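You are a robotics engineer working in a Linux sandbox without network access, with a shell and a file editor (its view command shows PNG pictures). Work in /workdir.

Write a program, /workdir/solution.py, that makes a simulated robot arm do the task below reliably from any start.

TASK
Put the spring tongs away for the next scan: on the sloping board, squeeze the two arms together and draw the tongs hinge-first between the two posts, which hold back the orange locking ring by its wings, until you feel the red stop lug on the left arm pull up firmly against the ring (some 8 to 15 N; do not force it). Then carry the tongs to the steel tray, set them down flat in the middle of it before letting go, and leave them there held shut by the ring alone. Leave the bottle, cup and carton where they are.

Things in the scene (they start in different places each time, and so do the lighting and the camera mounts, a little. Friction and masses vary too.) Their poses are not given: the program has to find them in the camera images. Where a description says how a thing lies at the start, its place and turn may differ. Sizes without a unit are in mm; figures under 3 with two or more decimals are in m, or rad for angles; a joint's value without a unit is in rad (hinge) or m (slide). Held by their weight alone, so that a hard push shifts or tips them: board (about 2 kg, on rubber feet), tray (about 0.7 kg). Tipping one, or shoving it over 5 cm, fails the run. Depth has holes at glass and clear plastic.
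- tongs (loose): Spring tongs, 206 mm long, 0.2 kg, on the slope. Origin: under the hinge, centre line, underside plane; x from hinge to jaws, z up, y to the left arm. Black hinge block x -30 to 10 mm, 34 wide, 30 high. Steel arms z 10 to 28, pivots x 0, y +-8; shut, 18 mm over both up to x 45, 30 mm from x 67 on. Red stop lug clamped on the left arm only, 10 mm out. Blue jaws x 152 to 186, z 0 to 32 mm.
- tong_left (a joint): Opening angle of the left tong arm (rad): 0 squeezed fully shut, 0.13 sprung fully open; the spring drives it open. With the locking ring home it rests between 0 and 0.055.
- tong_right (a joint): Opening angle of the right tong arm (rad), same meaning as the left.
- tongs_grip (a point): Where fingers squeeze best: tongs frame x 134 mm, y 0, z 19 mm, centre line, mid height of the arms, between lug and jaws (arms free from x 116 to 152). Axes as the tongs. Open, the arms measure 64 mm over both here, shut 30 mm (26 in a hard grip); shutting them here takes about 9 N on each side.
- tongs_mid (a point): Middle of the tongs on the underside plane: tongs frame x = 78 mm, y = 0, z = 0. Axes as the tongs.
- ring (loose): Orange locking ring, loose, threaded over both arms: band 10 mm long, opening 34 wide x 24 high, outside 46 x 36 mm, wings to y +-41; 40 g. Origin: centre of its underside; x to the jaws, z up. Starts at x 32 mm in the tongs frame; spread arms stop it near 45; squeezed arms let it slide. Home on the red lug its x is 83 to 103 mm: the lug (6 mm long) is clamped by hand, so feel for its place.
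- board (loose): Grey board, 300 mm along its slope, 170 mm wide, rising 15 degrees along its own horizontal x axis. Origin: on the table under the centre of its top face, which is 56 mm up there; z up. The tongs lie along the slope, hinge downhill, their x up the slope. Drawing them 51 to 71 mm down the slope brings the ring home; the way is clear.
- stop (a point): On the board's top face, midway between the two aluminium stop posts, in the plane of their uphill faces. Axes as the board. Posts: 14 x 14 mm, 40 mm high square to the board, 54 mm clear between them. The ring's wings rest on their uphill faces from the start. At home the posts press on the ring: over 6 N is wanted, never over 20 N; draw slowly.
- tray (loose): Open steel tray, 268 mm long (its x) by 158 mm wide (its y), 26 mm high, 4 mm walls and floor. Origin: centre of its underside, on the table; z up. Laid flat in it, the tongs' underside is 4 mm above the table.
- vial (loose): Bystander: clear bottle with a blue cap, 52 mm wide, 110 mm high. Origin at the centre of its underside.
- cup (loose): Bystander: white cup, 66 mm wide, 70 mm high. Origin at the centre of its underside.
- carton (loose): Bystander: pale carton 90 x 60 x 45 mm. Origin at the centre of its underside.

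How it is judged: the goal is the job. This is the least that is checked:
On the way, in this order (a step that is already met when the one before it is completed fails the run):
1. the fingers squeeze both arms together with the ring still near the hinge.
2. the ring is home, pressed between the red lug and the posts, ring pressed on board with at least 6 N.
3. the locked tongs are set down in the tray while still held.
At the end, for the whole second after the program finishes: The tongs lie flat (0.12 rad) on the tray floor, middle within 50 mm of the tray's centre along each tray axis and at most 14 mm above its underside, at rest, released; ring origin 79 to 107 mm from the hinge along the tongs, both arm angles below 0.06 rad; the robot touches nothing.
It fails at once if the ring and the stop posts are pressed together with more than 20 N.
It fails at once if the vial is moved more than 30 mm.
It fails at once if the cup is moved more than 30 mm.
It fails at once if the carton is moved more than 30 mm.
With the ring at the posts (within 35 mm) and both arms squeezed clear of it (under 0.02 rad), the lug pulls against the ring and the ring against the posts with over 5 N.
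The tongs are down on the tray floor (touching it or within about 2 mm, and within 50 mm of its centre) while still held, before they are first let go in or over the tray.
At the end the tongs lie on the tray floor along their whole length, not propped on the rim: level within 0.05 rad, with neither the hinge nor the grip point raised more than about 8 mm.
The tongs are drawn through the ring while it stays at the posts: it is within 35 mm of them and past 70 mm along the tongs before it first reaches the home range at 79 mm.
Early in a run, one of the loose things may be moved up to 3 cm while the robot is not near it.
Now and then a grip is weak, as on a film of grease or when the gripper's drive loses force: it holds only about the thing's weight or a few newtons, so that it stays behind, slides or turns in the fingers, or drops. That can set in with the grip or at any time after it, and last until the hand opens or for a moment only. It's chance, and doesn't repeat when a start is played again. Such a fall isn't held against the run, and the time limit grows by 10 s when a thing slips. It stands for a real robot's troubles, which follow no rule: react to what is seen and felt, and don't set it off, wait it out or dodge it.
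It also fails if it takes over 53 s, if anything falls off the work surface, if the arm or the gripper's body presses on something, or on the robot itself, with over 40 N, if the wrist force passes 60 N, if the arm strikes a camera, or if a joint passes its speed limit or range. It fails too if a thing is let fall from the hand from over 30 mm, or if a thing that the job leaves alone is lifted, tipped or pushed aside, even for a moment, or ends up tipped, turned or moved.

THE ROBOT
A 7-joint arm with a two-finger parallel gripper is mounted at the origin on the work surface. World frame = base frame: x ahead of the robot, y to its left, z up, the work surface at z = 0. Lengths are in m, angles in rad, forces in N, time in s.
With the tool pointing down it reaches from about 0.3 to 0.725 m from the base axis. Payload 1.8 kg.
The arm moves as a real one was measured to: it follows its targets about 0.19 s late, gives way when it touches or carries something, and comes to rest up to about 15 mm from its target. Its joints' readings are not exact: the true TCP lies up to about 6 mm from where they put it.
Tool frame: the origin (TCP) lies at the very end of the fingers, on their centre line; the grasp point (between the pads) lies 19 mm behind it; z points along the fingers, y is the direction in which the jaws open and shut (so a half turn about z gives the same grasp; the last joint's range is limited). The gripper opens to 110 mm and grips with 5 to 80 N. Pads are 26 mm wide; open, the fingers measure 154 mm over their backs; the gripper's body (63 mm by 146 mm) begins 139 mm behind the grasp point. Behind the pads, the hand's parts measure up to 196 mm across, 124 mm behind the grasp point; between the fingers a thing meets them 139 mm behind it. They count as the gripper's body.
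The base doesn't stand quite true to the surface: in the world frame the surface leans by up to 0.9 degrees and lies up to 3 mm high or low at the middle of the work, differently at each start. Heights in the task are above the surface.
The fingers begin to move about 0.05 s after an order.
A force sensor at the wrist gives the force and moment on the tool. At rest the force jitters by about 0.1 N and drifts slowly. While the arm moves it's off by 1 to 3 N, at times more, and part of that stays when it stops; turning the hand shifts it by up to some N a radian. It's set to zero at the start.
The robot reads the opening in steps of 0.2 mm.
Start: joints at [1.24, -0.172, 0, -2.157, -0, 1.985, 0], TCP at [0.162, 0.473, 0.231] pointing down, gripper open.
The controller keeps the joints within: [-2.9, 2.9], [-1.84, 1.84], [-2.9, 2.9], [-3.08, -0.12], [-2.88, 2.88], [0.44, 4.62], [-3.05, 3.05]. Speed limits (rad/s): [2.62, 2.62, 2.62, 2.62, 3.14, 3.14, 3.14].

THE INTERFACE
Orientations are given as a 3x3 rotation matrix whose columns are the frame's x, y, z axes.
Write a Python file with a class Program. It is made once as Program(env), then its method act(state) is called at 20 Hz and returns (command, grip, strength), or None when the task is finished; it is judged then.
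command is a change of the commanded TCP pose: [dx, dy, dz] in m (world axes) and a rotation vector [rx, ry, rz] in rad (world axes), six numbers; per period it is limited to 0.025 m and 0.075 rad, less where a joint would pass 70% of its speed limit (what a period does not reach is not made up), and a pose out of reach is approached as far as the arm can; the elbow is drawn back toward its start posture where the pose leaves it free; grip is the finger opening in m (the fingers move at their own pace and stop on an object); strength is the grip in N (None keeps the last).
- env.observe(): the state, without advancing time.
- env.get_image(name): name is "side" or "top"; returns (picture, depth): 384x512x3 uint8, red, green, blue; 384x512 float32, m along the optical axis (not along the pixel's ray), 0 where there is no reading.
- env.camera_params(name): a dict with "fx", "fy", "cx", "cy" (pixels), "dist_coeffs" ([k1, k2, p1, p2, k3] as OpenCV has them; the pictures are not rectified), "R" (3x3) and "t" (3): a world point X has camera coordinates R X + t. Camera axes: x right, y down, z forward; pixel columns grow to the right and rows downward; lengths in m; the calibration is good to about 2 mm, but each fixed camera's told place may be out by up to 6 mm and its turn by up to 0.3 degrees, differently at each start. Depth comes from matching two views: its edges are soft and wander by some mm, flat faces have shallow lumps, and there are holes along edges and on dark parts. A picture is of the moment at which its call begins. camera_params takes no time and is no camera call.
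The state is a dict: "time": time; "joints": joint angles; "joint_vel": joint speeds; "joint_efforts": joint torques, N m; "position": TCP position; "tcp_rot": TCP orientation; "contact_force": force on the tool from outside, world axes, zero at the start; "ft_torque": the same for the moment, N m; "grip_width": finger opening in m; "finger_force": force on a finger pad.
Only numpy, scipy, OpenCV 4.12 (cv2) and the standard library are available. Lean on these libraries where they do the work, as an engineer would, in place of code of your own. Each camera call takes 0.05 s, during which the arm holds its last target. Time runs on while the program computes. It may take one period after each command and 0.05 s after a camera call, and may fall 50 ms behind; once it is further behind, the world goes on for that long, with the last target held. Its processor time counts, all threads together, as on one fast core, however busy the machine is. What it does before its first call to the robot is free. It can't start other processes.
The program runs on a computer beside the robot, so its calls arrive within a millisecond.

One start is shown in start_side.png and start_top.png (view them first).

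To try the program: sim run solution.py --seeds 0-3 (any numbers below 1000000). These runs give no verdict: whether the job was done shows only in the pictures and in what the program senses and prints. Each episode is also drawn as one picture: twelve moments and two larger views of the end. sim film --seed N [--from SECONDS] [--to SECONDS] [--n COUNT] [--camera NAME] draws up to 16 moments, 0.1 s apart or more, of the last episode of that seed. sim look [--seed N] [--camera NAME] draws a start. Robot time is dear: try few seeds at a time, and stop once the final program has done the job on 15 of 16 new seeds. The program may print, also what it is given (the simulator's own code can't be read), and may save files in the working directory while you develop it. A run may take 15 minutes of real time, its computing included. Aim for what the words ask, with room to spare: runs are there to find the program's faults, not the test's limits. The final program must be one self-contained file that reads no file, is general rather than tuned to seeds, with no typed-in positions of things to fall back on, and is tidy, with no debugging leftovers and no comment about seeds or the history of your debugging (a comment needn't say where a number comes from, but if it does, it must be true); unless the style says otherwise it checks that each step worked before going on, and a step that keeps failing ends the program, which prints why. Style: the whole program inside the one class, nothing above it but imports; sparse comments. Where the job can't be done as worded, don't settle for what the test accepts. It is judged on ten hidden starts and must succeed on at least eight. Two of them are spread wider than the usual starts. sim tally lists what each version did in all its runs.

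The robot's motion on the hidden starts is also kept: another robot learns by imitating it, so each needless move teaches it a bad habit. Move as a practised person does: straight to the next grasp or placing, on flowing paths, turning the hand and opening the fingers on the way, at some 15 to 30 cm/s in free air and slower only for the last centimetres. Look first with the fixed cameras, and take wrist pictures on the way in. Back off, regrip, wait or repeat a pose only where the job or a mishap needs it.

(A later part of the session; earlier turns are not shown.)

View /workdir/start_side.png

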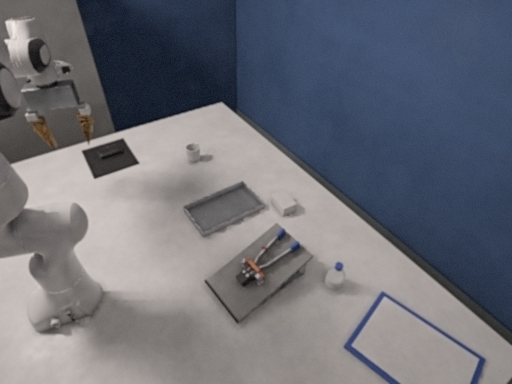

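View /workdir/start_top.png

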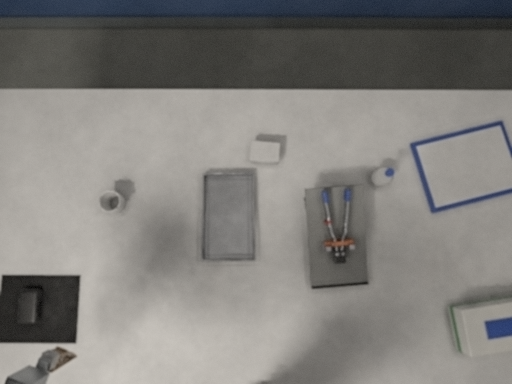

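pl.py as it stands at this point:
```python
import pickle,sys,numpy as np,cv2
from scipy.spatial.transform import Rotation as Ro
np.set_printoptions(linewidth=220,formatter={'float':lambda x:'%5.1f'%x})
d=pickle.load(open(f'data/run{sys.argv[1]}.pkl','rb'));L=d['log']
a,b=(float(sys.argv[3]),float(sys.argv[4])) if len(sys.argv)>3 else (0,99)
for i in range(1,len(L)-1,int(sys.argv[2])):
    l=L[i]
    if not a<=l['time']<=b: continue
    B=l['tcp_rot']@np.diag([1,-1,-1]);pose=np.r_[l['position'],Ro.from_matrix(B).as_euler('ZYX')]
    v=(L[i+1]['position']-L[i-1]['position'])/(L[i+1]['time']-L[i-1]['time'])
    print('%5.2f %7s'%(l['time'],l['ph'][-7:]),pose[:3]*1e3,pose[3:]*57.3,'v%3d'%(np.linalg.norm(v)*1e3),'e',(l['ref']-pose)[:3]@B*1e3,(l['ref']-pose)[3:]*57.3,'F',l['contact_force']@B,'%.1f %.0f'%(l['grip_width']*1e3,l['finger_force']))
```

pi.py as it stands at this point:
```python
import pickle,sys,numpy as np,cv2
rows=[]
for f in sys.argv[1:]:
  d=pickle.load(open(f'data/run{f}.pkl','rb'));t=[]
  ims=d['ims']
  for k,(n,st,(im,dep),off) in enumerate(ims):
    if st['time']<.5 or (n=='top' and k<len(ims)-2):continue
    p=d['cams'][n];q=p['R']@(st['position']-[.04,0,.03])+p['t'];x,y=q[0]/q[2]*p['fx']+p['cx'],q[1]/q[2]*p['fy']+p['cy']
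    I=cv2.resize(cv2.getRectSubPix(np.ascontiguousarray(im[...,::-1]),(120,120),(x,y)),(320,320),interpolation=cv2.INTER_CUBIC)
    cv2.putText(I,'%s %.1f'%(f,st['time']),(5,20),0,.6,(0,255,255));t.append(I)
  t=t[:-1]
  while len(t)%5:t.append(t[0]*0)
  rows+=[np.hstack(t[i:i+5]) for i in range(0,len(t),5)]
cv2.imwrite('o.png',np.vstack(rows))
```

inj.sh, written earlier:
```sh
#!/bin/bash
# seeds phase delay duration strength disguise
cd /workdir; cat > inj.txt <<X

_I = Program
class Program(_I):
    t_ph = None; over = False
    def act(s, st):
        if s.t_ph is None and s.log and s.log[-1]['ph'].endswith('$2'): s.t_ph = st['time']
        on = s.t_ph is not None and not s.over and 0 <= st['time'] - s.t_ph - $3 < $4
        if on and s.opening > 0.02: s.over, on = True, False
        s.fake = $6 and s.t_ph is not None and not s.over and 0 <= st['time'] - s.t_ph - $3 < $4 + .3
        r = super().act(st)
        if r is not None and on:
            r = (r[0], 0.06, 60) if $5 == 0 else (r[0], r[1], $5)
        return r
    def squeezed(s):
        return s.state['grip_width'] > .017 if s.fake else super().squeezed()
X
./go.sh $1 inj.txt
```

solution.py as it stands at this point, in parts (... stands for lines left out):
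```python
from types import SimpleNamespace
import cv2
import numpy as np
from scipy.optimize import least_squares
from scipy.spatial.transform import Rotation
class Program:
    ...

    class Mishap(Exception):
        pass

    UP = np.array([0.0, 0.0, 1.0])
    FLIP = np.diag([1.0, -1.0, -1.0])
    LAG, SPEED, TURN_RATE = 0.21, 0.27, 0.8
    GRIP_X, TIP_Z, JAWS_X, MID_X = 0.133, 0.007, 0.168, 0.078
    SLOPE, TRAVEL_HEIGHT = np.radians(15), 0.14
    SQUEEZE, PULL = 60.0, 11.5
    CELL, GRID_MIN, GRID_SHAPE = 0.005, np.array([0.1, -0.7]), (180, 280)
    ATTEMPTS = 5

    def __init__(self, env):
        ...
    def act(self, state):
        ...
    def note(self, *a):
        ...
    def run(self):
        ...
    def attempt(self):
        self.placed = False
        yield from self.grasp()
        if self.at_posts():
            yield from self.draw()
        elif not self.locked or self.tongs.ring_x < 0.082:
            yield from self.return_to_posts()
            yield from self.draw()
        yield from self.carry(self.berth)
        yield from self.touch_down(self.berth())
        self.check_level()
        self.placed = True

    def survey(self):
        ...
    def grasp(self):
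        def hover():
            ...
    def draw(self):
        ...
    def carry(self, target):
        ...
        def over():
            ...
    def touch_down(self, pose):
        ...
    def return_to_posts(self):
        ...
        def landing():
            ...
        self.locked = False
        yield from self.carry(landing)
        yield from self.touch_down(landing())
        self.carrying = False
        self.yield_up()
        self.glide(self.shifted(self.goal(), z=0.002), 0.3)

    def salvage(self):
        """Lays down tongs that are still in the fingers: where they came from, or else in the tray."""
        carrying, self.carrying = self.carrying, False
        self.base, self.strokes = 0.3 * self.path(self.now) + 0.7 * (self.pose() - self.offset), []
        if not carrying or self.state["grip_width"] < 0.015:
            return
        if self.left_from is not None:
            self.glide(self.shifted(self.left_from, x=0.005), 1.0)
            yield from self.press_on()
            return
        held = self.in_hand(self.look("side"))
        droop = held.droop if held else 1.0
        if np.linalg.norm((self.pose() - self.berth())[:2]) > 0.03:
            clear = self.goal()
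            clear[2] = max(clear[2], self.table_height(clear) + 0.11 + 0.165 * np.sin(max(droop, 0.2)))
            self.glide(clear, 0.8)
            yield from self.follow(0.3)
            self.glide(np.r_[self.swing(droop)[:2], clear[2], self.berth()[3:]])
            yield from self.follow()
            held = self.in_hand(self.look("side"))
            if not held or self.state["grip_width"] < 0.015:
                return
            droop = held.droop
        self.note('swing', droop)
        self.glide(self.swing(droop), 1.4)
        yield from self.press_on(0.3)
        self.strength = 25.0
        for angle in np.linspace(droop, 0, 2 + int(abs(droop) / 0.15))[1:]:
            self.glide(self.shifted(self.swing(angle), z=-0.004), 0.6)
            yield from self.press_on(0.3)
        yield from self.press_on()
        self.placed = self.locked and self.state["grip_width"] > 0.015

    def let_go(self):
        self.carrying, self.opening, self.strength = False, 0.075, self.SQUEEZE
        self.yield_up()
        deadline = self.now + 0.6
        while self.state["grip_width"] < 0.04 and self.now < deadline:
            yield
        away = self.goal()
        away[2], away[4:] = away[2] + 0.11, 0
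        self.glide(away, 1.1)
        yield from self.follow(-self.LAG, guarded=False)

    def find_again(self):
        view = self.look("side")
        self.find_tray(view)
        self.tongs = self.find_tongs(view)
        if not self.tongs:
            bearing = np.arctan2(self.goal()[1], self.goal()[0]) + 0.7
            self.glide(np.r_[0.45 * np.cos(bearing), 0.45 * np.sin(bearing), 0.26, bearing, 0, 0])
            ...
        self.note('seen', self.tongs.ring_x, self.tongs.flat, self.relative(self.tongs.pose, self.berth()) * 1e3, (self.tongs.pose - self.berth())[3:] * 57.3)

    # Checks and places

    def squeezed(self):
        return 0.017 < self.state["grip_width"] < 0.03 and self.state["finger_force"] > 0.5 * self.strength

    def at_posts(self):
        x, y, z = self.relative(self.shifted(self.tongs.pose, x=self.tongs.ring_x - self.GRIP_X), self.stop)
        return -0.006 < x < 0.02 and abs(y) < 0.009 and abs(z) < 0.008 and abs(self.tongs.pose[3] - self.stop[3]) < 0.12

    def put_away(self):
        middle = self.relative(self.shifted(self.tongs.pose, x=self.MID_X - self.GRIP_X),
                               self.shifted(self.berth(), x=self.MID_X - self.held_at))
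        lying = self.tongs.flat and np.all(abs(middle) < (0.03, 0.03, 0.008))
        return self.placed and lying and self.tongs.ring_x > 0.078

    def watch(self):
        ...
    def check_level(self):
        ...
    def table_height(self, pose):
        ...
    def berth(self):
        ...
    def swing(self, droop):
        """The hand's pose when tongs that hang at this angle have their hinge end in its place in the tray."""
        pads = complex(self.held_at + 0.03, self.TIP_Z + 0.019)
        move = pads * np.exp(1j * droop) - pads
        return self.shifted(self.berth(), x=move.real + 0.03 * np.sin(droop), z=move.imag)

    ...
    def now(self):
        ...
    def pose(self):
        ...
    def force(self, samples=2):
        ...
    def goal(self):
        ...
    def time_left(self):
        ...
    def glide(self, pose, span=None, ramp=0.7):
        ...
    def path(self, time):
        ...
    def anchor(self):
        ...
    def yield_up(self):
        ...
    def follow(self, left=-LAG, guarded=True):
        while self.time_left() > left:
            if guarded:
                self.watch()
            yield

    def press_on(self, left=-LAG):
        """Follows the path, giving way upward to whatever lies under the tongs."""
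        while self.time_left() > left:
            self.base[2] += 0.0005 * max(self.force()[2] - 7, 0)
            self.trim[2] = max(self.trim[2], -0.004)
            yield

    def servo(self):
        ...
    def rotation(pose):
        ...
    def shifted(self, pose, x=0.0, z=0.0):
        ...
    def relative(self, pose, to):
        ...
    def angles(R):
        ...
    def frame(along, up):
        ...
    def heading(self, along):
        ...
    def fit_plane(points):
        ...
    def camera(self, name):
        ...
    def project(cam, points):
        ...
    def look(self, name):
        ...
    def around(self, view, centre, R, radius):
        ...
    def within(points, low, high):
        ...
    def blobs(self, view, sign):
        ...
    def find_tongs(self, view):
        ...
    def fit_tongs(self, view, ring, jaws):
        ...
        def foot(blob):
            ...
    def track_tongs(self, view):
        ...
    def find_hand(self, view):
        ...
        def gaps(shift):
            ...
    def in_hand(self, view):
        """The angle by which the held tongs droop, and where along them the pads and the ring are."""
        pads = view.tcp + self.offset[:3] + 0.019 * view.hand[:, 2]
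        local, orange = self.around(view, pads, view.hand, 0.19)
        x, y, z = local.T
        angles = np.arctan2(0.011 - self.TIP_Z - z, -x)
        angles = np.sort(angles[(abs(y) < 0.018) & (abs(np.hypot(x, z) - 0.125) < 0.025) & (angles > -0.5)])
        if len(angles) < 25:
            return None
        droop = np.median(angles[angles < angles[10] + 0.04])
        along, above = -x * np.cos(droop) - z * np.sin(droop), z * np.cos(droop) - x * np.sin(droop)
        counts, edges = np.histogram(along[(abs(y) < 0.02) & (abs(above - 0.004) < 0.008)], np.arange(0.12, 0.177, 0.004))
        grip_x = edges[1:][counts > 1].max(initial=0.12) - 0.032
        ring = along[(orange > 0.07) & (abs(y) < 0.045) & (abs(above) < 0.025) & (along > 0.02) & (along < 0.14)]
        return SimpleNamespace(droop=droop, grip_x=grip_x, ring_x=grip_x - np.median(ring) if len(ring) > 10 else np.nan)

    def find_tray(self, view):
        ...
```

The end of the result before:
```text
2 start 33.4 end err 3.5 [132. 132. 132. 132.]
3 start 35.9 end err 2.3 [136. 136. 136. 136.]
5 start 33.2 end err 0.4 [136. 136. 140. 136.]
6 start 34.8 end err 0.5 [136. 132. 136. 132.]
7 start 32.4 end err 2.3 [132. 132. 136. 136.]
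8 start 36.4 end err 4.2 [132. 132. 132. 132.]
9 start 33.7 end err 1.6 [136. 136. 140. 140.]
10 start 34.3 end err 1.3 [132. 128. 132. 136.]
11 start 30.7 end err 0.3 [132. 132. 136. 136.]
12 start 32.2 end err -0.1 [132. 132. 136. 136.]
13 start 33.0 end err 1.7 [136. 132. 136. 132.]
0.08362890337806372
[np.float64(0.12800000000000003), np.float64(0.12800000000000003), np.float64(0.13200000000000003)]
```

```bash
cd /workdir; sed -i 's/self.tongs.ring_x > 0.078/self.tongs.ring_x > self.HOME_X/; s/self.tongs.ring_x < 0.082/self.tongs.ring_x < self.HOME_X/; s/GRIP_X, TIP_Z, JAWS_X, MID_X = 0.133, 0.007, 0.168, 0.078/GRIP_X, TIP_Z, JAWS_X, MID_X, HOME_X = 0.133, 0.007, 0.168, 0.078, 0.081/' solution.py
F='grep -v -E "tray 0|track|err "'
./inj.sh 21-21 carry 0 99 10 True | eval $F; ./inj.sh 23-24 carry 1.6 99 5 False| eval $F; ./inj.sh 25-26 carry 1.9 0.3 0 False | eval $F
```

```text
seed 21: ran (22.75 s)
  peaks : {'wrist_N': 12.11, 'joint_speed': 0.34}
    7.40 drawn 0.08876902417504787 10.466875344466619 0.4247145804342448
    8.50 held [183.112 132.     87.975] [-6.459  1.815 -7.555]
    8.5 s: the tongs turned in the fingers
    11.30 seen 0.08438705598088729 True [ 29.079 223.243  63.313] [  0.002 -15.001  -0.157]
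    15.55 drawn 0.08874910742291954 10.65917218535732 0.0
    16.60 held [  7.054 128.     83.918] [-5.858  1.646 -8.057]
    16.90 held [ 11.377 128.     85.098] [-6.323  2.094 -8.329]
    17.50 held [ 14.621 128.     84.335] [-5.839  3.08  -6.807]
    19.75 down [0.091 0.613 0.03 ] 4.804606117162781
    19.80 held [ -8.963 132.     87.987] [-5.58   1.22  -9.213]
    21.35 seen 0.08860920281903795 True [2.526 4.787 0.017] [2.438 0.022 0.035]
    The tongs lie locked in the tray.
1 run
seed 23: ran (26.6 s)
  peaks : {'wrist_N': 17.09, 'joint_speed': 0.34}
    7.55 drawn 0.09702902113259702 10.503472928023676 0.2954501135848986
    8.65 held [  5.73  128.     92.796] [-10.074   0.509  -5.089]
    8.95 held [ -8.552 128.     93.26 ] [-11.1     1.595  -3.859]
    9.75 held [ -1.721 132.     94.63 ] [-8.141  0.538 -3.609]
    9.8 s: the grip gave way
    11.75 swing 0.9880319563244808
    17.35 seen 0.09720910445369332 True [12.699 -1.07   0.279] [-8.682 -0.054  0.022]
    20.80 held [ 19.326 132.     92.083] [-9.726  1.614 -3.6  ]
    21.35 held [ 24.631 128.     89.495] [-9.891  1.29  -4.026]
    21.40 held [ 16.167 132.     92.942] [-9.31   0.343 -4.777]
    23.60 down [ 0.117 -0.503 -1.02 ] 9.112080776330174
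    23.65 held [ -3.053 132.     90.671] [-9.128 -0.358 -3.789]
    25.20 seen 0.09445394768131347 True [-0.367  0.611  0.944] [ 0.643  0.004 -0.001]
    The tongs lie locked in the tray.
seed 24: ran (18.65 s)
  peaks : {'wrist_N': 15.83, 'joint_speed': 0.34}
    7.55 drawn 0.08584269252356669 10.482730890964763 0.15094035956610152
    8.75 held [ 12.81 136.    86.47] [-4.789 -3.624 -3.051]
    9.05 held [  9.749 136.     85.027] [-4.459 -3.184 -2.831]
    9.70 held [  1.659 136.     83.845] [-5.582 -3.994 -2.525]
    9.8 s: the grip gave way
    11.75 swing 0.936497082588919
    17.25 seen 0.08434044123664122 True [21.288  5.257  2.954] [-11.662   0.151   0.088]
    The tongs lie locked in the tray.
2 run
seed 25: ran (24.25 s)
  peaks : {'wrist_N': 12.69, 'joint_speed': 0.34}
    8.00 drawn 0.09053168488324304 10.58630779329129 0.27509141509879115
    9.20 held [ 10.937 132.     87.052] [-1.966  3.692  1.829]
    9.55 held [ 26.026 136.     90.324] [-1.732  4.101  1.979]
    10.15 held [ 33.66  132.     85.157] [-2.042  4.914  3.343]
    10.7 s: the grip gave way
    10.70 swing 0.060854431143486556
    14.65 seen 0.09109644928370081 False [ 33.209 -72.204  21.013] [-26.814  -7.27    0.031]
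    18.35 held [  0.229 132.     85.582] [-1.238  4.448  2.447]
    18.80 held [  6.868 128.     83.435] [-2.277  4.922  1.163]
    19.10 held [  7.253 132.     86.091] [-1.729  5.058  1.773]
    21.25 down [-0.493  0.662  0.048] 9.529152628694238
    21.30 held [ 14.24 136.    90.52] [-2.054  5.13   2.187]
    22.85 seen 0.09045135168836188 True [ 0.142  2.221 -0.53 ] [0.892 0.001 0.011]
    The tongs lie locked in the tray.
seed 26: ran (23.85 s)
  peaks : {'wrist_N': 13.18, 'joint_speed': 0.35}
    7.10 drawn 0.10166700277264963 10.555300477931723 0.17783088243615935
    8.15 held [  3.768 136.    100.381] [-3.08   0.652 -1.793]
    8.50 held [  1.219 132.     96.577] [-3.943  1.112 -1.71 ]
    9.6 s: the grip gave way
    13.60 seen 0.10132754751174135 True [-84.402 165.085  -3.698] [11.237  0.041  0.005]
    17.75 held [ 15.215 132.     93.254] [-3.549  2.048 -2.418]
    18.30 held [  9.912 132.     92.952] [-3.349  1.453 -2.34 ]
    18.70 held [ 23.114 136.     96.291] [-2.414  2.463 -1.663]
    20.85 down [0.014 0.536 2.449] 4.256323842843691
    20.90 held [ 17.15  136.     97.391] [-1.787  2.75  -3.433]
    22.45 seen 0.0997025076609458 True [-1.146  3.735 -0.358] [0.699 0.003 0.   ]
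    The tongs lie locked in the tray.
2 run
```

```bash
cd /workdir; python3 pl.py 23 3 9.6 16.4 | cut -c1-70,115-; python3 pi.py 24 25
```

View /workdir/o.png

```text
 9.70 t/carry [586.3  47.8 137.8] [-11.9   2.4  -1.0] v288 e [-10.5  -1  -3.2] 22.8 60
 9.95 salvage [554.5 -10.0 142.2] [-11.2   2.7  -0.5] v236 e [  2.8   0  -1.9] 34.8 5
10.10 salvage [548.6 -22.9 144.6] [-11.3   2.5  -0.3] v 90 e [  6.1  28  -1.6] 35.0 5
10.25 salvage [556.3   2.5 144.3] [-10.3   2.3  -0.2] v165 e [  3.5  -7   0.1] 35.0 5
10.40 salvage [557.6  12.0 142.4] [-10.2   2.4  -0.3] v 30 e [  3.8 -11  -0.9] 35.0 5
10.55 salvage [557.8   3.8 142.4] [-11.0   2.4  -0.3] v 42 e [  2.2  -1  -1.4] 34.8 5
10.70 salvage [558.0   1.2 142.6] [-11.3   2.4  -0.3] v  3 e [  1.4  -4  -1.4] 34.8 5
10.85 salvage [558.4  -0.8 142.8] [-11.5   2.3  -0.3] v 37 e [ -0.2  -4  -2.2] 34.8 5
11.00 salvage [558.3 -11.4 143.3] [-11.9   1.9  -0.2] v108 e [ -5.5  -1  -1.1] 34.8 5
11.15 salvage [552.4 -32.3 143.8] [-11.8   1.4   0.0] v174 e [ -9.4  -0  -1.4] 35.0 5
11.30 salvage [542.0 -58.3 144.6] [-11.5   0.8  -0.0] v160 e [-10.2  -2   0.2] 35.2 5
11.45 salvage [532.7 -74.0 147.4] [-11.2   0.2   0.2] v 82 e [ -8.1  -2   0.2] 35.5 5
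11.60 salvage [526.6 -78.4 148.5] [-10.6  -0.3   0.1] v 20 e [ -4.3  -0   0.6] 35.2 5
11.80 ress_on [524.7 -77.9 149.4] [-10.3  -0.6   0.0] v  5 e [ -2.4  -0   1.3] 35.2 5
11.95 ress_on [524.8 -77.9 149.2] [-10.1  -0.7  -0.1] v  2 e [ -2.5  -2   2.0] 35.2 5
12.10 ress_on [524.8 -78.0 148.9] [-10.0  -0.7  -0.2] v  3 e [ -3.1  -6   3.0] 35.5 5
12.25 ress_on [523.5 -78.6 149.0] [-10.0  -0.8  -0.3] v 18 e [ -5.4  -3   4.6] 35.5 5
12.40 ress_on [518.6 -78.7 149.9] [ -9.9  -1.0  -0.3] v 51 e [ -8.6  -0   6.4] 35.8 5
12.55 ress_on [507.4 -76.9 150.1] [ -9.7  -0.9  -0.3] v100 e [ -9.6  -3   6.7] 35.5 5
12.70 ress_on [490.6 -73.4 148.1] [ -9.5  -0.6  -0.2] v120 e [ -7.0  -6   7.0] 35.2 5
12.85 ress_on [474.3 -69.6 146.8] [ -9.3  -0.4  -0.1] v 94 e [ -4.0  -2   8.8] 35.0 6
13.00 ress_on [462.0 -67.1 148.0] [ -9.2  -0.4  -0.0] v 74 e [ -1.6  -7   8.2] 34.8 6
13.15 ress_on [453.7 -65.8 148.4] [ -9.3  -0.4  -0.1] v 33 e [  1.4  -5   8.0] 34.8 6
13.30 ress_on [452.5 -65.7 148.3] [ -9.5  -0.5  -0.1] v 11 e [  4.1  -8   9.1] 35.0 6
13.45 ress_on [456.4 -66.5 147.7] [ -9.6  -0.9  -0.2] v 38 e [  8.3  -9  10.2] 35.0 7
13.60 ress_on [463.3 -68.3 146.7] [ -9.7  -0.9  -0.3] v 60 e [  8.2  -9  10.6] 34.8 10
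13.75 ress_on [473.2 -70.9 144.7] [ -9.7  -0.8  -0.4] v 74 e [  4.9   1  10.3] 34.8 10
13.90 ress_on [484.6 -73.5 141.5] [ -9.8  -0.9  -0.6] v 85 e [  0.9   5  11.9] 34.2 11
14.05 ress_on [496.0 -76.0 137.3] [ -9.8  -1.2  -0.7] v 74 e [ -3.9   6  11.7] 34.0 13
14.20 ress_on [504.3 -78.2 133.6] [ -9.9  -1.2  -0.8] v 53 e [ -6.7   9  12.3] 34.0 14
14.35 ress_on [511.1 -80.2 130.1] [-10.0  -1.4  -0.9] v 52 e [ -9.3   4  12.0] 33.8 15
14.50 ress_on [517.6 -82.1 126.4] [-10.1  -1.6  -1.0] v 50 e [-11.2   4  13.2] 33.8 16
14.65 ress_on [523.8 -83.8 122.2] [-10.1  -1.9  -1.0] v 52 e [-14.1   0  14.2] 33.8 17
14.80 ress_on [526.4 -85.0 115.2] [-10.2  -1.7  -1.1] v119 e [-13.4   6   5.8] 35.8 13
14.95 ress_on [508.2 -84.0  88.8] [-10.3   1.4  -1.2] v249 e [  8.3   7  -0.7] 32.8 5
15.10 ress_on [498.4 -83.4  61.1] [-10.4   2.9  -1.4] v142 e [ 20.0   8  -0.9] 3.3 0
15.25 ress_on [502.3 -82.7  45.1] [-10.2   2.7  -1.4] v 90 e [ 17.8   8  -0.3] 0.5 0
15.40 ress_on [508.5 -84.0  41.5] [-10.2   1.8  -1.3] v 43 e [ 12.3   4  14.1] 0.5 6
15.55 ress_on [510.6 -84.7  41.0] [-10.3   1.4  -1.3] v  5 e [ 10.6   7  16.3] 0.5 8
15.70 ress_on [511.9 -84.7  41.8] [-10.3   1.2  -1.1] v 13 e [  9.3   7  10.5] 0.5 5
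15.85  let_go [514.6 -83.0  43.4] [-10.3   0.9  -0.8] v 39 e [ -1.9  -4   1.3] 9.5 0
16.00  let_go [516.3 -81.0  43.4] [-10.2   0.6  -0.5] v 12 e [ -3.2  -1  -0.0] 64.0 0
16.15  let_go [514.1 -81.7  42.0] [-10.3   0.8  -0.5] v 11 e [ -1.2  -2  -0.4] 74.5 0
16.30  let_go [514.0 -82.2  42.4] [-10.4   0.8  -0.5] v 17 e [ -1.3  -0  -0.8] 75.0 0
```

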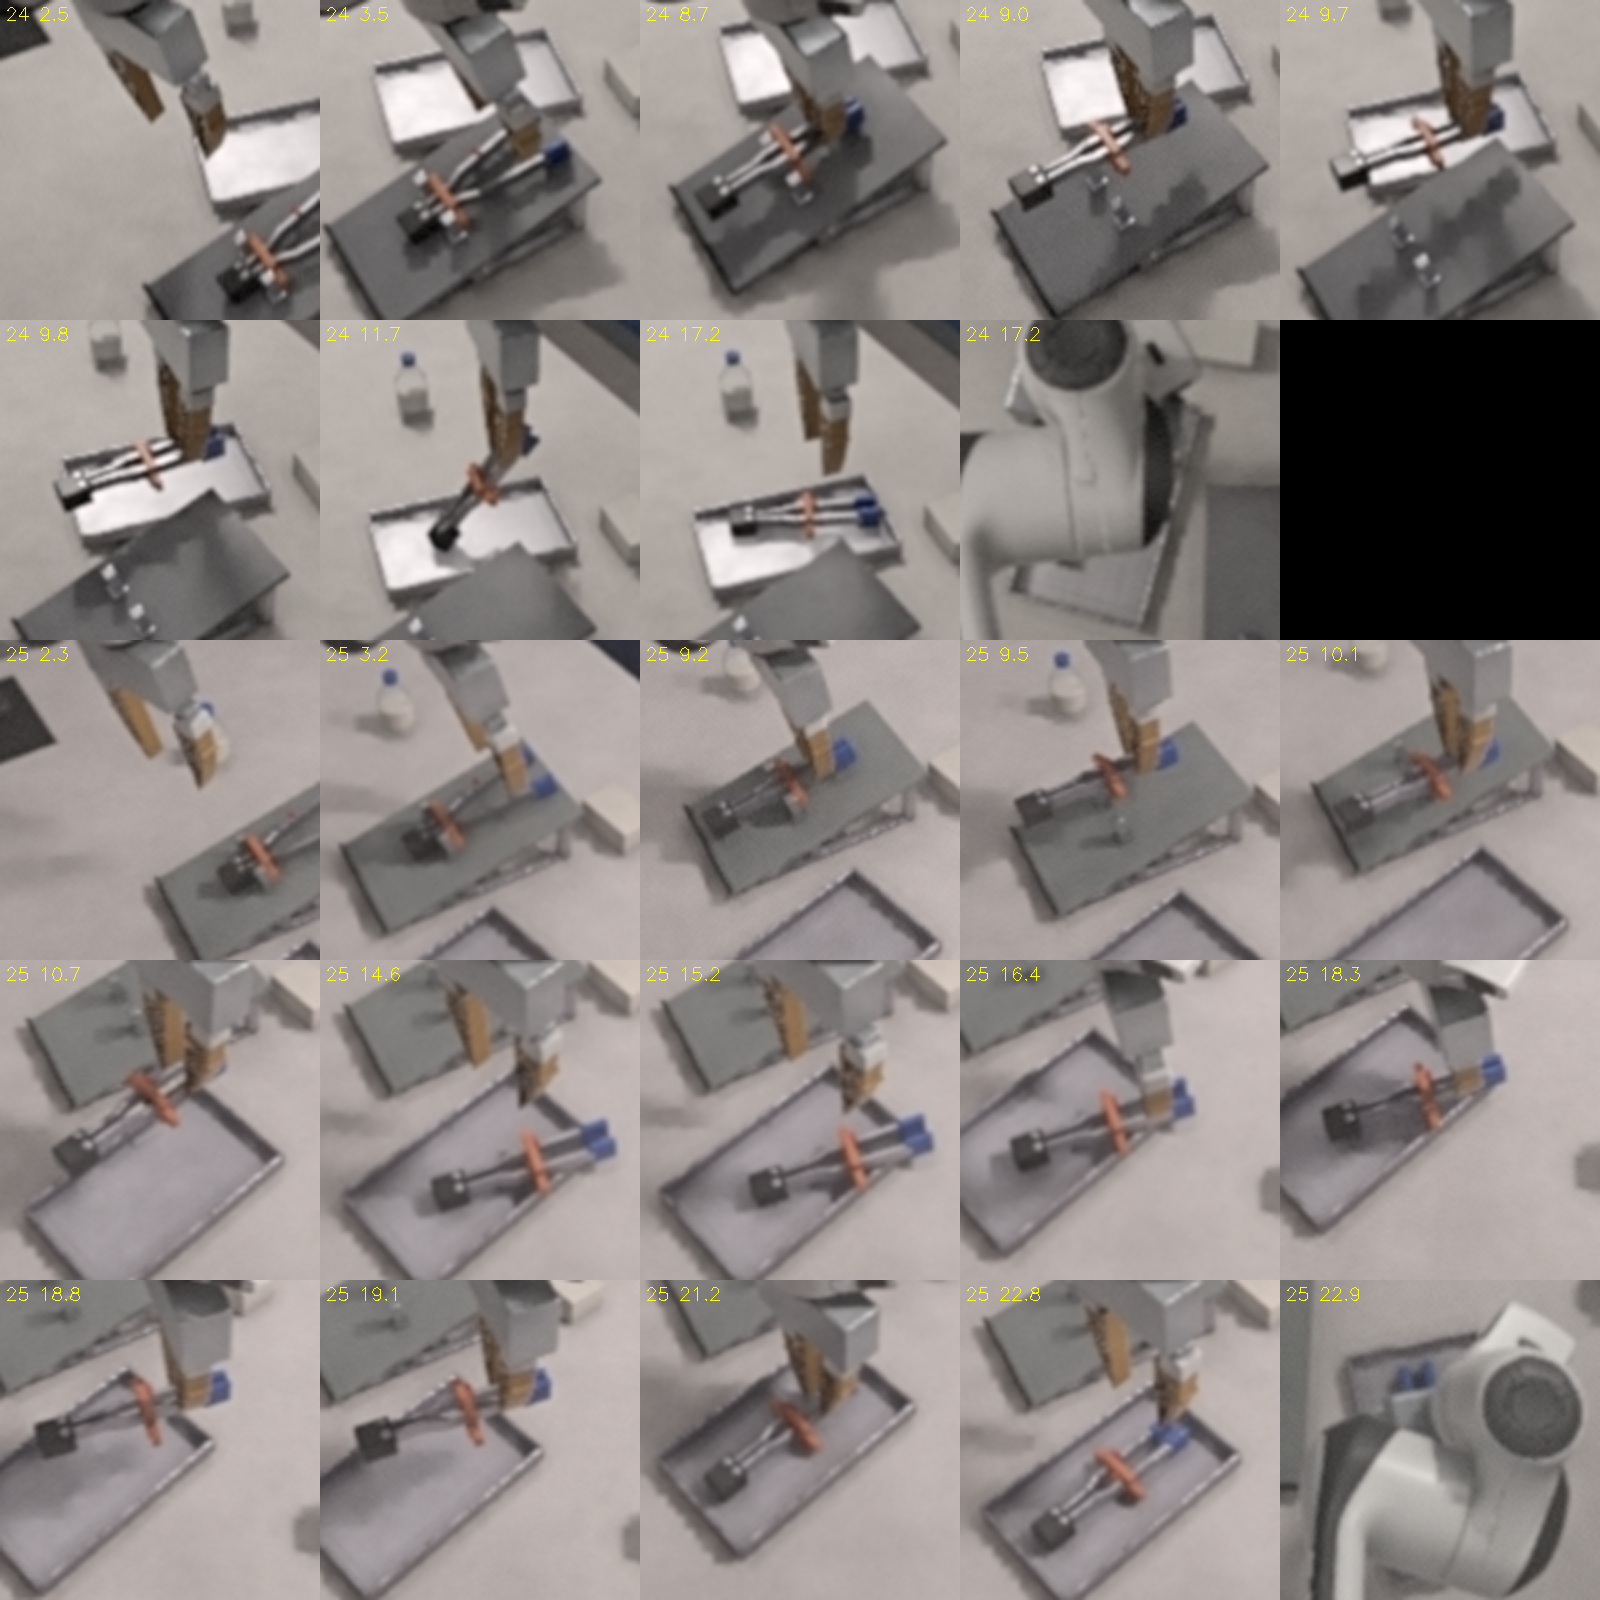

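```bash
cd /workdir; python3 - <<'E'
s=open('solution.py').read()
def rep(a,b):
    global s
    assert s.count(a)==1,a
    s=s.replace(a,b)
rep(s[s.index("    def salvage"):s.index("    def let_go")],'''    def salvage(self):
        """Lays down tongs that are still in the fingers: where they came from, or else in the tray."""
        carrying, self.carrying = self.carrying, False
        coast = 0.6 if self.left_from is None else 0.3
        self.base, self.strokes = coast * self.path(self.now) + (1 - coast) * (self.pose() - self.offset), []
        if not carrying or self.dropped():
            return
        if self.left_from is not None:
            self.glide(self.shifted(self.left_from, x=0.005), 1.0)
            yield from self.press_on()
            return
        _, aside, height = self.relative(self.pose(), self.berth())
        if height > 0.08 or abs(aside) > 0.04:
            yield from self.swing_down()
        if not self.dropped():
            self.glide(self.shifted(self.berth(), z=-0.005), 1.2)
            yield from self.press_on()
        down = self.relative(self.pose(), self.berth())[2] < 0.004
        self.placed = self.locked and down and not self.dropped()

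    def swing_down(self):
        """Lifts dangling tongs clear, stands their hinge end in the tray and tips them most of the way over."""
        clear = self.goal()
        over_board = abs(self.relative(clear, self.stop)[1]) < 0.13
        clear[2], clear[4:] = self.table_height(clear) + (0.27 if over_board else 0.21), 0
        self.glide(clear, 1.0)
        yield from self.follow(0.1, guarded=False)
        for _ in range(2):
            held = self.in_hand(self.look("side"))
            if self.dropped():
                return
            droop = held.droop if held else 1.3
            self.held_at = np.clip(held.grip_x, 0.11, 0.16) if held else self.held_at
            above = np.r_[self.swing(droop)[:2], clear[2], self.berth()[3:]]
            if np.linalg.norm(above - self.goal()) > 0.01:
                self.glide(above, ramp=0.5)
                yield from self.follow(0.0, guarded=False)
        self.note('swing', droop, self.held_at)
        self.glide(self.swing(droop), 1.0 + 3 * (above - self.swing(droop))[2])
        yield from self.press_on(0.2)
        self.strength = 25.0
        for angle in np.arange(droop - 0.15, 0.1, -0.15):
            self.glide(self.swing(angle), 0.5)
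            yield from self.press_on(0.25)

''')
rep('''        while self.time_left() > left:
            self.base[2]''','''        while self.time_left() > left and not self.dropped():
            self.base[2]''')
rep("    def at_posts(self):",'''    def dropped(self):
        return self.state["grip_width"] < 0.015

    def at_posts(self):''')
rep("x=move.real + 0.03 * np.sin(droop)","x=move.real + 0.022 * min(droop / 0.6, 1)")
rep("np.arange(0.12, 0.177, 0.004))","np.arange(0.12, 0.193, 0.004))")
rep("(0.03, 0.03, 0.008)","(0.018, 0.022, 0.007)")
rep("away[2] + 0.11, 0","min(away[2] + 0.11, 0.27), 0")
open('solution.py','w').write(s)
E
F='grep -v -E "tray 0|track|err "'
./inj.sh 23-24 carry 1.6 99 5 False| eval $F; ./inj.sh 27-28 carry 1.5 99 11 True | eval $F;  python3 pl.py 23 4 9.6 18 | cut -c1-62,108-
```

```text
seed 23: ran (27.92 s, 0.12 s of it while the program computed)
  peaks : {'wrist_N': 12.07, 'joint_speed': 0.34}
    7.62 drawn 0.0968755847748713 10.655066503151405 0.1790169922260913
    8.72 held [  6.323 132.     96.034] [-9.249 -0.193 -4.462]
    9.02 held [ -7.08 124.    89.2 ] [-10.985   0.944  -4.618]
    9.82 held [  3.877 128.     90.856] [-8.475  0.173 -2.608]
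    9.9 s: the grip gave way
    12.57 swing 1.407858444192915 0.15600000000000006
    18.47 seen 0.09726528384102823 True [ 2.845  2.554 10.7  ] [ 0.64  -4.756  0.149]
    21.82 held [ -0.685 132.     93.496] [-9.54   0.756 -4.456]
    22.32 held [ -5.062 132.     93.175] [-8.285  0.695 -4.525]
    22.37 held [-11.653 132.     92.966] [-8.245  0.514 -4.652]
    24.92 down [-0.599  0.013 -5.461] 3.964388681450159
    24.97 held [ -9.109 136.     96.009] [-8.216  0.132 -3.132]
    26.52 seen 0.09682550184831686 True [-1.645  0.024  0.375] [ 0.785  0.005 -0.002]
    The tongs lie locked in the tray.
seed 24: ran (32.15 s)
  peaks : {'wrist_N': 12.58, 'joint_speed': 0.34}
    7.55 drawn 0.08584269252356669 10.482730890964763 0.15094035956610152
    8.75 held [ 12.81 136.    86.47] [-4.789 -3.624 -3.051]
    9.05 held [  9.749 136.     85.027] [-4.459 -3.184 -2.831]
    9.70 held [  1.659 136.     83.845] [-5.582 -3.994 -2.525]
    9.8 s: the grip gave way
    12.35 swing 1.390862238215368 0.16
    20.95 seen 0.08315068700622429 True [-4.103 10.853  2.591] [2.717 0.267 0.219]
    25.85 held [ 11.604 128.     74.263] [-6.688 -4.945 -4.402]
    26.40 held [ 21.234 132.     80.065] [-6.003 -3.773 -3.941]
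    26.45 held [ 20.802 132.     78.032] [-5.602 -3.466 -3.815]
    29.15 down [ 0.024 -1.051 -8.304] 11.242042545515066
    29.20 held [-43.054 132.     79.924] [-6.088 -6.229 -2.125]
    30.75 seen 0.08512333950691219 True [-0.947 -1.968  1.445] [ 0.496 -0.006 -0.004]
    The tongs lie locked in the tray.
2 run
seed 27: ran (35.5 s, 0.05 s of it while the program computed)
  peaks : {'wrist_N': 13.36, 'joint_speed': 0.37}
    8.05 drawn 0.08997522407533967 10.154619356591601 -0.2614645692934662
    9.20 held [-18.485 132.     86.063] [-4.864  2.261 -4.942]
    9.50 held [ -4.932 136.     90.767] [-5.892  1.994 -4.257]
    10.45 held [707.486 136.     87.526] [-5.624  2.628 -5.947]
    10.4 s: the tongs turned in the fingers
    12.30 swing 0.9566284324555063 0.13600000000000004
    17.60 seen 0.01688243888868638 True [0.423 3.066 1.459] [ 4.084 -0.042 -0.028]
    20.90 held [ 13.781 136.     11.614] [-5.624  2.15  -6.983]
    21.45 held [ 13.169 136.     10.737] [-5.333  1.468 -5.722]
    22.30 held [  3.004 132.      7.833] [-6.007  2.271 -5.645]
    24.30 down [-4.81   1.359 -1.389] 10.226735938645469
    27.75 drawn 0.09209416551195748 10.26478341642566 1.8180147950883343
    28.85 held [ 12.245 136.     91.472] [-4.545  1.798 -4.581]
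    29.15 held [ 10.875 132.     87.194] [-5.503  1.952 -5.06 ]
    30.10 held [ 14.266 136.     89.907] [-5.22   2.369 -4.964]
    32.45 down [ 2.612 -0.95   0.185] 3.732594666523736
    32.50 held [  5.608 136.     89.159] [-5.619  1.804 -4.583]
    34.05 seen 0.09184146671076225 True [ 0.821 -4.834  0.95 ] [-2.729  0.029  0.018]
    The tongs lie locked in the tray.
seed 28: ran (36.4 s)
  peaks : {'wrist_N': 12.19, 'joint_speed': 0.3}
    6.70 drawn 0.0810436441921385 11.00858063944791 0.22564747823763986
    7.75 held [ 50.562 136.     84.757] [-4.999  1.626 -3.048]
    8.10 held [ 30.758 136.     80.067] [-0.827  2.02  -3.59 ]
    9.90 held [844.166 136.      8.736] [-3.068  3.754 -4.276]
    9.9 s: the tongs turned in the fingers
    11.85 swing 0.8645792026925547 0.13600000000000004
    17.15 seen 0.015658944927597063 True [ 1.732 -6.069 -0.007] [-0.662 -0.002  0.005]
    20.50 held [ 13.823 140.     16.142] [-3.594  3.541 -3.754]
    21.05 held [  2.859 140.     15.291] [-2.425  4.923 -4.61 ]
    22.75 held [-12.686 136.     10.481] [-4.341  2.364 -5.263]
    24.85 down [-1.476 -2.962 -1.013] 4.778767222488794
    27.90 drawn 0.08102935815460444 10.698041671592598 0.23974972870948486
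    28.95 held [ 50.343 136.     84.346] [-5.663  2.039 -3.373]
    29.30 held [ 33.881 136.     78.489] [-0.866  2.369 -4.214]
    31.05 held [ 11.13  140.     83.409] [-2.899  3.291 -4.828]
    33.40 down [ 1.504  1.534 -0.15 ] 3.916546807447191
    33.45 held [ 30.882 160.    105.066] [-3.539  3.596 -2.738]
    35.00 seen 0.08369739422669951 True [-0.226  2.1   -0.715] [-1.057 -0.002  0.008]
    The tongs lie locked in the tray.
2 run
 9.72 t/carry [593.2  63.5 136.1] [-12.1   2.3  -1.1] v294 e [.4  -1.1  -2.5] 22.8 60
 9.97 ng_down [561.9   3.0 141.4] [-11.4   2.5  -0.6] v251 e [.1  -0.1  -1.5] 34.8 5
10.17 ng_down [543.2 -32.9 143.2] [-11.4   2.5  -0.2] v 27 e [.9  -6.0  -2.2] 35.0 5
10.37 ng_down [547.7 -14.9 146.4] [ -9.9   1.6   0.1] v 87 e [.0  -0.8  -2.5] 36.2 5
10.57 ng_down [550.1 -11.8 158.5] [ -9.8   0.7   0.4] v102 e [.2  -2.4  -4.0] 37.0 5
10.77 ng_down [550.2 -12.4 186.6] [-10.0  -0.1   0.7] v155 e [.5  -1.1  -3.1] 35.5 5
11.02 ng_down [550.9 -10.6 213.2] [-10.5  -0.8   1.0] v 35 e [.3  -0.5  -1.6] 35.5 5
11.22 ng_down [546.5 -15.0 213.1] [-10.8  -0.1   0.4] v 41 e [.1  -0.3  -2.3] 35.5 5
11.42 ng_down [532.2 -24.7 209.8] [-11.3   0.5  -0.1] v163 e [.3   1.1  -3.3] 35.5 5
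11.62 ng_down [491.0 -42.1 210.8] [-11.6   1.0  -0.5] v255 e [.1  -1.9  -2.9] 35.5 5
11.82 ng_down [446.7 -57.2 215.9] [-11.3   0.6  -0.5] v186 e [.3  -1.6  -1.9] 35.5 5
12.07 ng_down [418.6 -59.1 215.5] [-10.6   0.3  -0.2] v 51 e [.2  -0.4  -2.6] 35.5 5
12.27 ng_down [414.2 -58.5 212.0] [-10.2   0.7  -0.2] v 26 e [.1  -0.7  -2.1] 35.5 5
12.47 ng_down [404.5 -57.2 209.1] [-10.1   0.9  -0.2] v 75 e [.3  -1.2  -2.4] 35.5 5
12.67 ress_on [390.3 -54.2 210.6] [ -9.9   0.2  -0.1] v 57 e [.5  -1.9  -2.6] 35.5 5
12.87 ress_on [384.5 -53.7 213.5] [ -9.9  -0.4  -0.2] v 10 e [.8  -1.1  -2.5] 35.5 5
13.07 ress_on [382.6 -54.4 210.6] [-10.0  -0.2  -0.3] v 29 e [.6  -0.7  -2.6] 35.5 5
13.27 ress_on [383.7 -54.9 200.8] [-10.0  -0.3  -0.5] v 68 e [.7  -1.3  -2.3] 35.5 5
13.47 ress_on [384.5 -55.6 186.2] [-10.0  -0.1  -0.6] v 68 e [.6  -1.3  -3.0] 35.5 5
13.67 ress_on [385.8 -56.3 176.3] [ -9.9   0.0  -0.7] v 28 e [.4  -1.0  -3.4] 35.5 5
13.87 ress_on [389.9 -57.3 173.4] [ -9.9  -0.3  -0.7] v 41 e [.4  -2.0  -2.3] 35.5 5
14.07 ress_on [404.1 -60.6 172.5] [ -9.9  -0.8  -0.9] v106 e [.8  -0.4  -3.0] 35.5 5
14.27 ress_on [428.3 -65.9 170.0] [ -9.8  -0.9  -1.1] v132 e [.6  -1.1  -0.4] 35.5 5
14.47 ress_on [452.8 -70.0 165.4] [ -9.8  -0.9  -1.0] v125 e [.2  -1.4   0.6] 35.2 5
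14.67 ress_on [475.8 -73.9 157.2] [ -9.9  -1.1  -1.0] v122 e [.4  -1.8   3.3] 35.2 5
14.87 ress_on [497.1 -77.3 145.7] [ -9.9  -1.2  -0.9] v122 e [.2  -1.7   3.5] 35.0 5
15.07 ress_on [516.3 -80.4 131.2] [ -9.9  -1.3  -0.8] v120 e [.9  -1.6   3.5] 35.0 5
15.27 ress_on [528.9 -81.9 112.4] [ -9.9  -0.9  -0.7] v119 e [.8  -1.3   0.9] 34.8 5
15.47 ress_on [532.1 -81.8  87.7] [ -9.9   0.1  -0.7] v117 e [.1  -1.4  -0.3] 34.8 5
15.67 ress_on [537.1 -82.5  67.2] [ -9.9   0.4  -0.6] v 97 e [.4  -1.0  -0.6] 34.8 5
15.87 ress_on [540.8 -83.1  50.2] [ -9.9   0.5  -0.5] v 66 e [.8  -0.9  -0.8] 34.5 5
16.07 ress_on [542.8 -83.4  42.0] [-10.0   0.4  -0.5] v 24 e [.0  -1.4  -1.5] 34.5 5
16.27 ress_on [543.2 -83.4  40.3] [-10.0   0.4  -0.4] v  7 e [.2  -1.5   6.7] 34.5 5
16.47 ress_on [545.7 -83.8  32.9] [ -9.9  -0.0  -0.3] v 71 e [.2  -1.3   7.3] 35.0 5
16.67 ress_on [548.5 -84.2  18.1] [ -9.9  -0.3  -0.4] v 57 e [.2  -1.2   6.3] 35.0 5
16.87 ress_on [548.8 -84.2  13.8] [ -9.9  -0.3  -0.3] v  0 e [.1  -1.3   6.7] 35.0 5
17.07  let_go [548.3 -84.1  13.3] [-10.0  -0.3  -0.3] v 19 e [.1  -1.2   0.4] 44.0 0
17.27  let_go [546.5 -83.4  11.9] [ -9.9  -0.1  -0.3] v  0 e [.2  -1.0   0.3] 74.5 0
17.47  let_go [547.1 -83.7  12.7] [-10.0  -0.2  -0.3] v 30 e [.5  -1.6  -0.6] 75.0 0
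17.67  let_go [552.0 -84.5  28.5] [-10.0  -0.7  -0.2] v143 e [.4  -1.0  -1.1] 75.0 0
17.87  let_go [554.3 -84.8  67.6] [-10.1  -0.8  -0.1] v223 e [.8  -0.7  -1.0] 75.0 0
```

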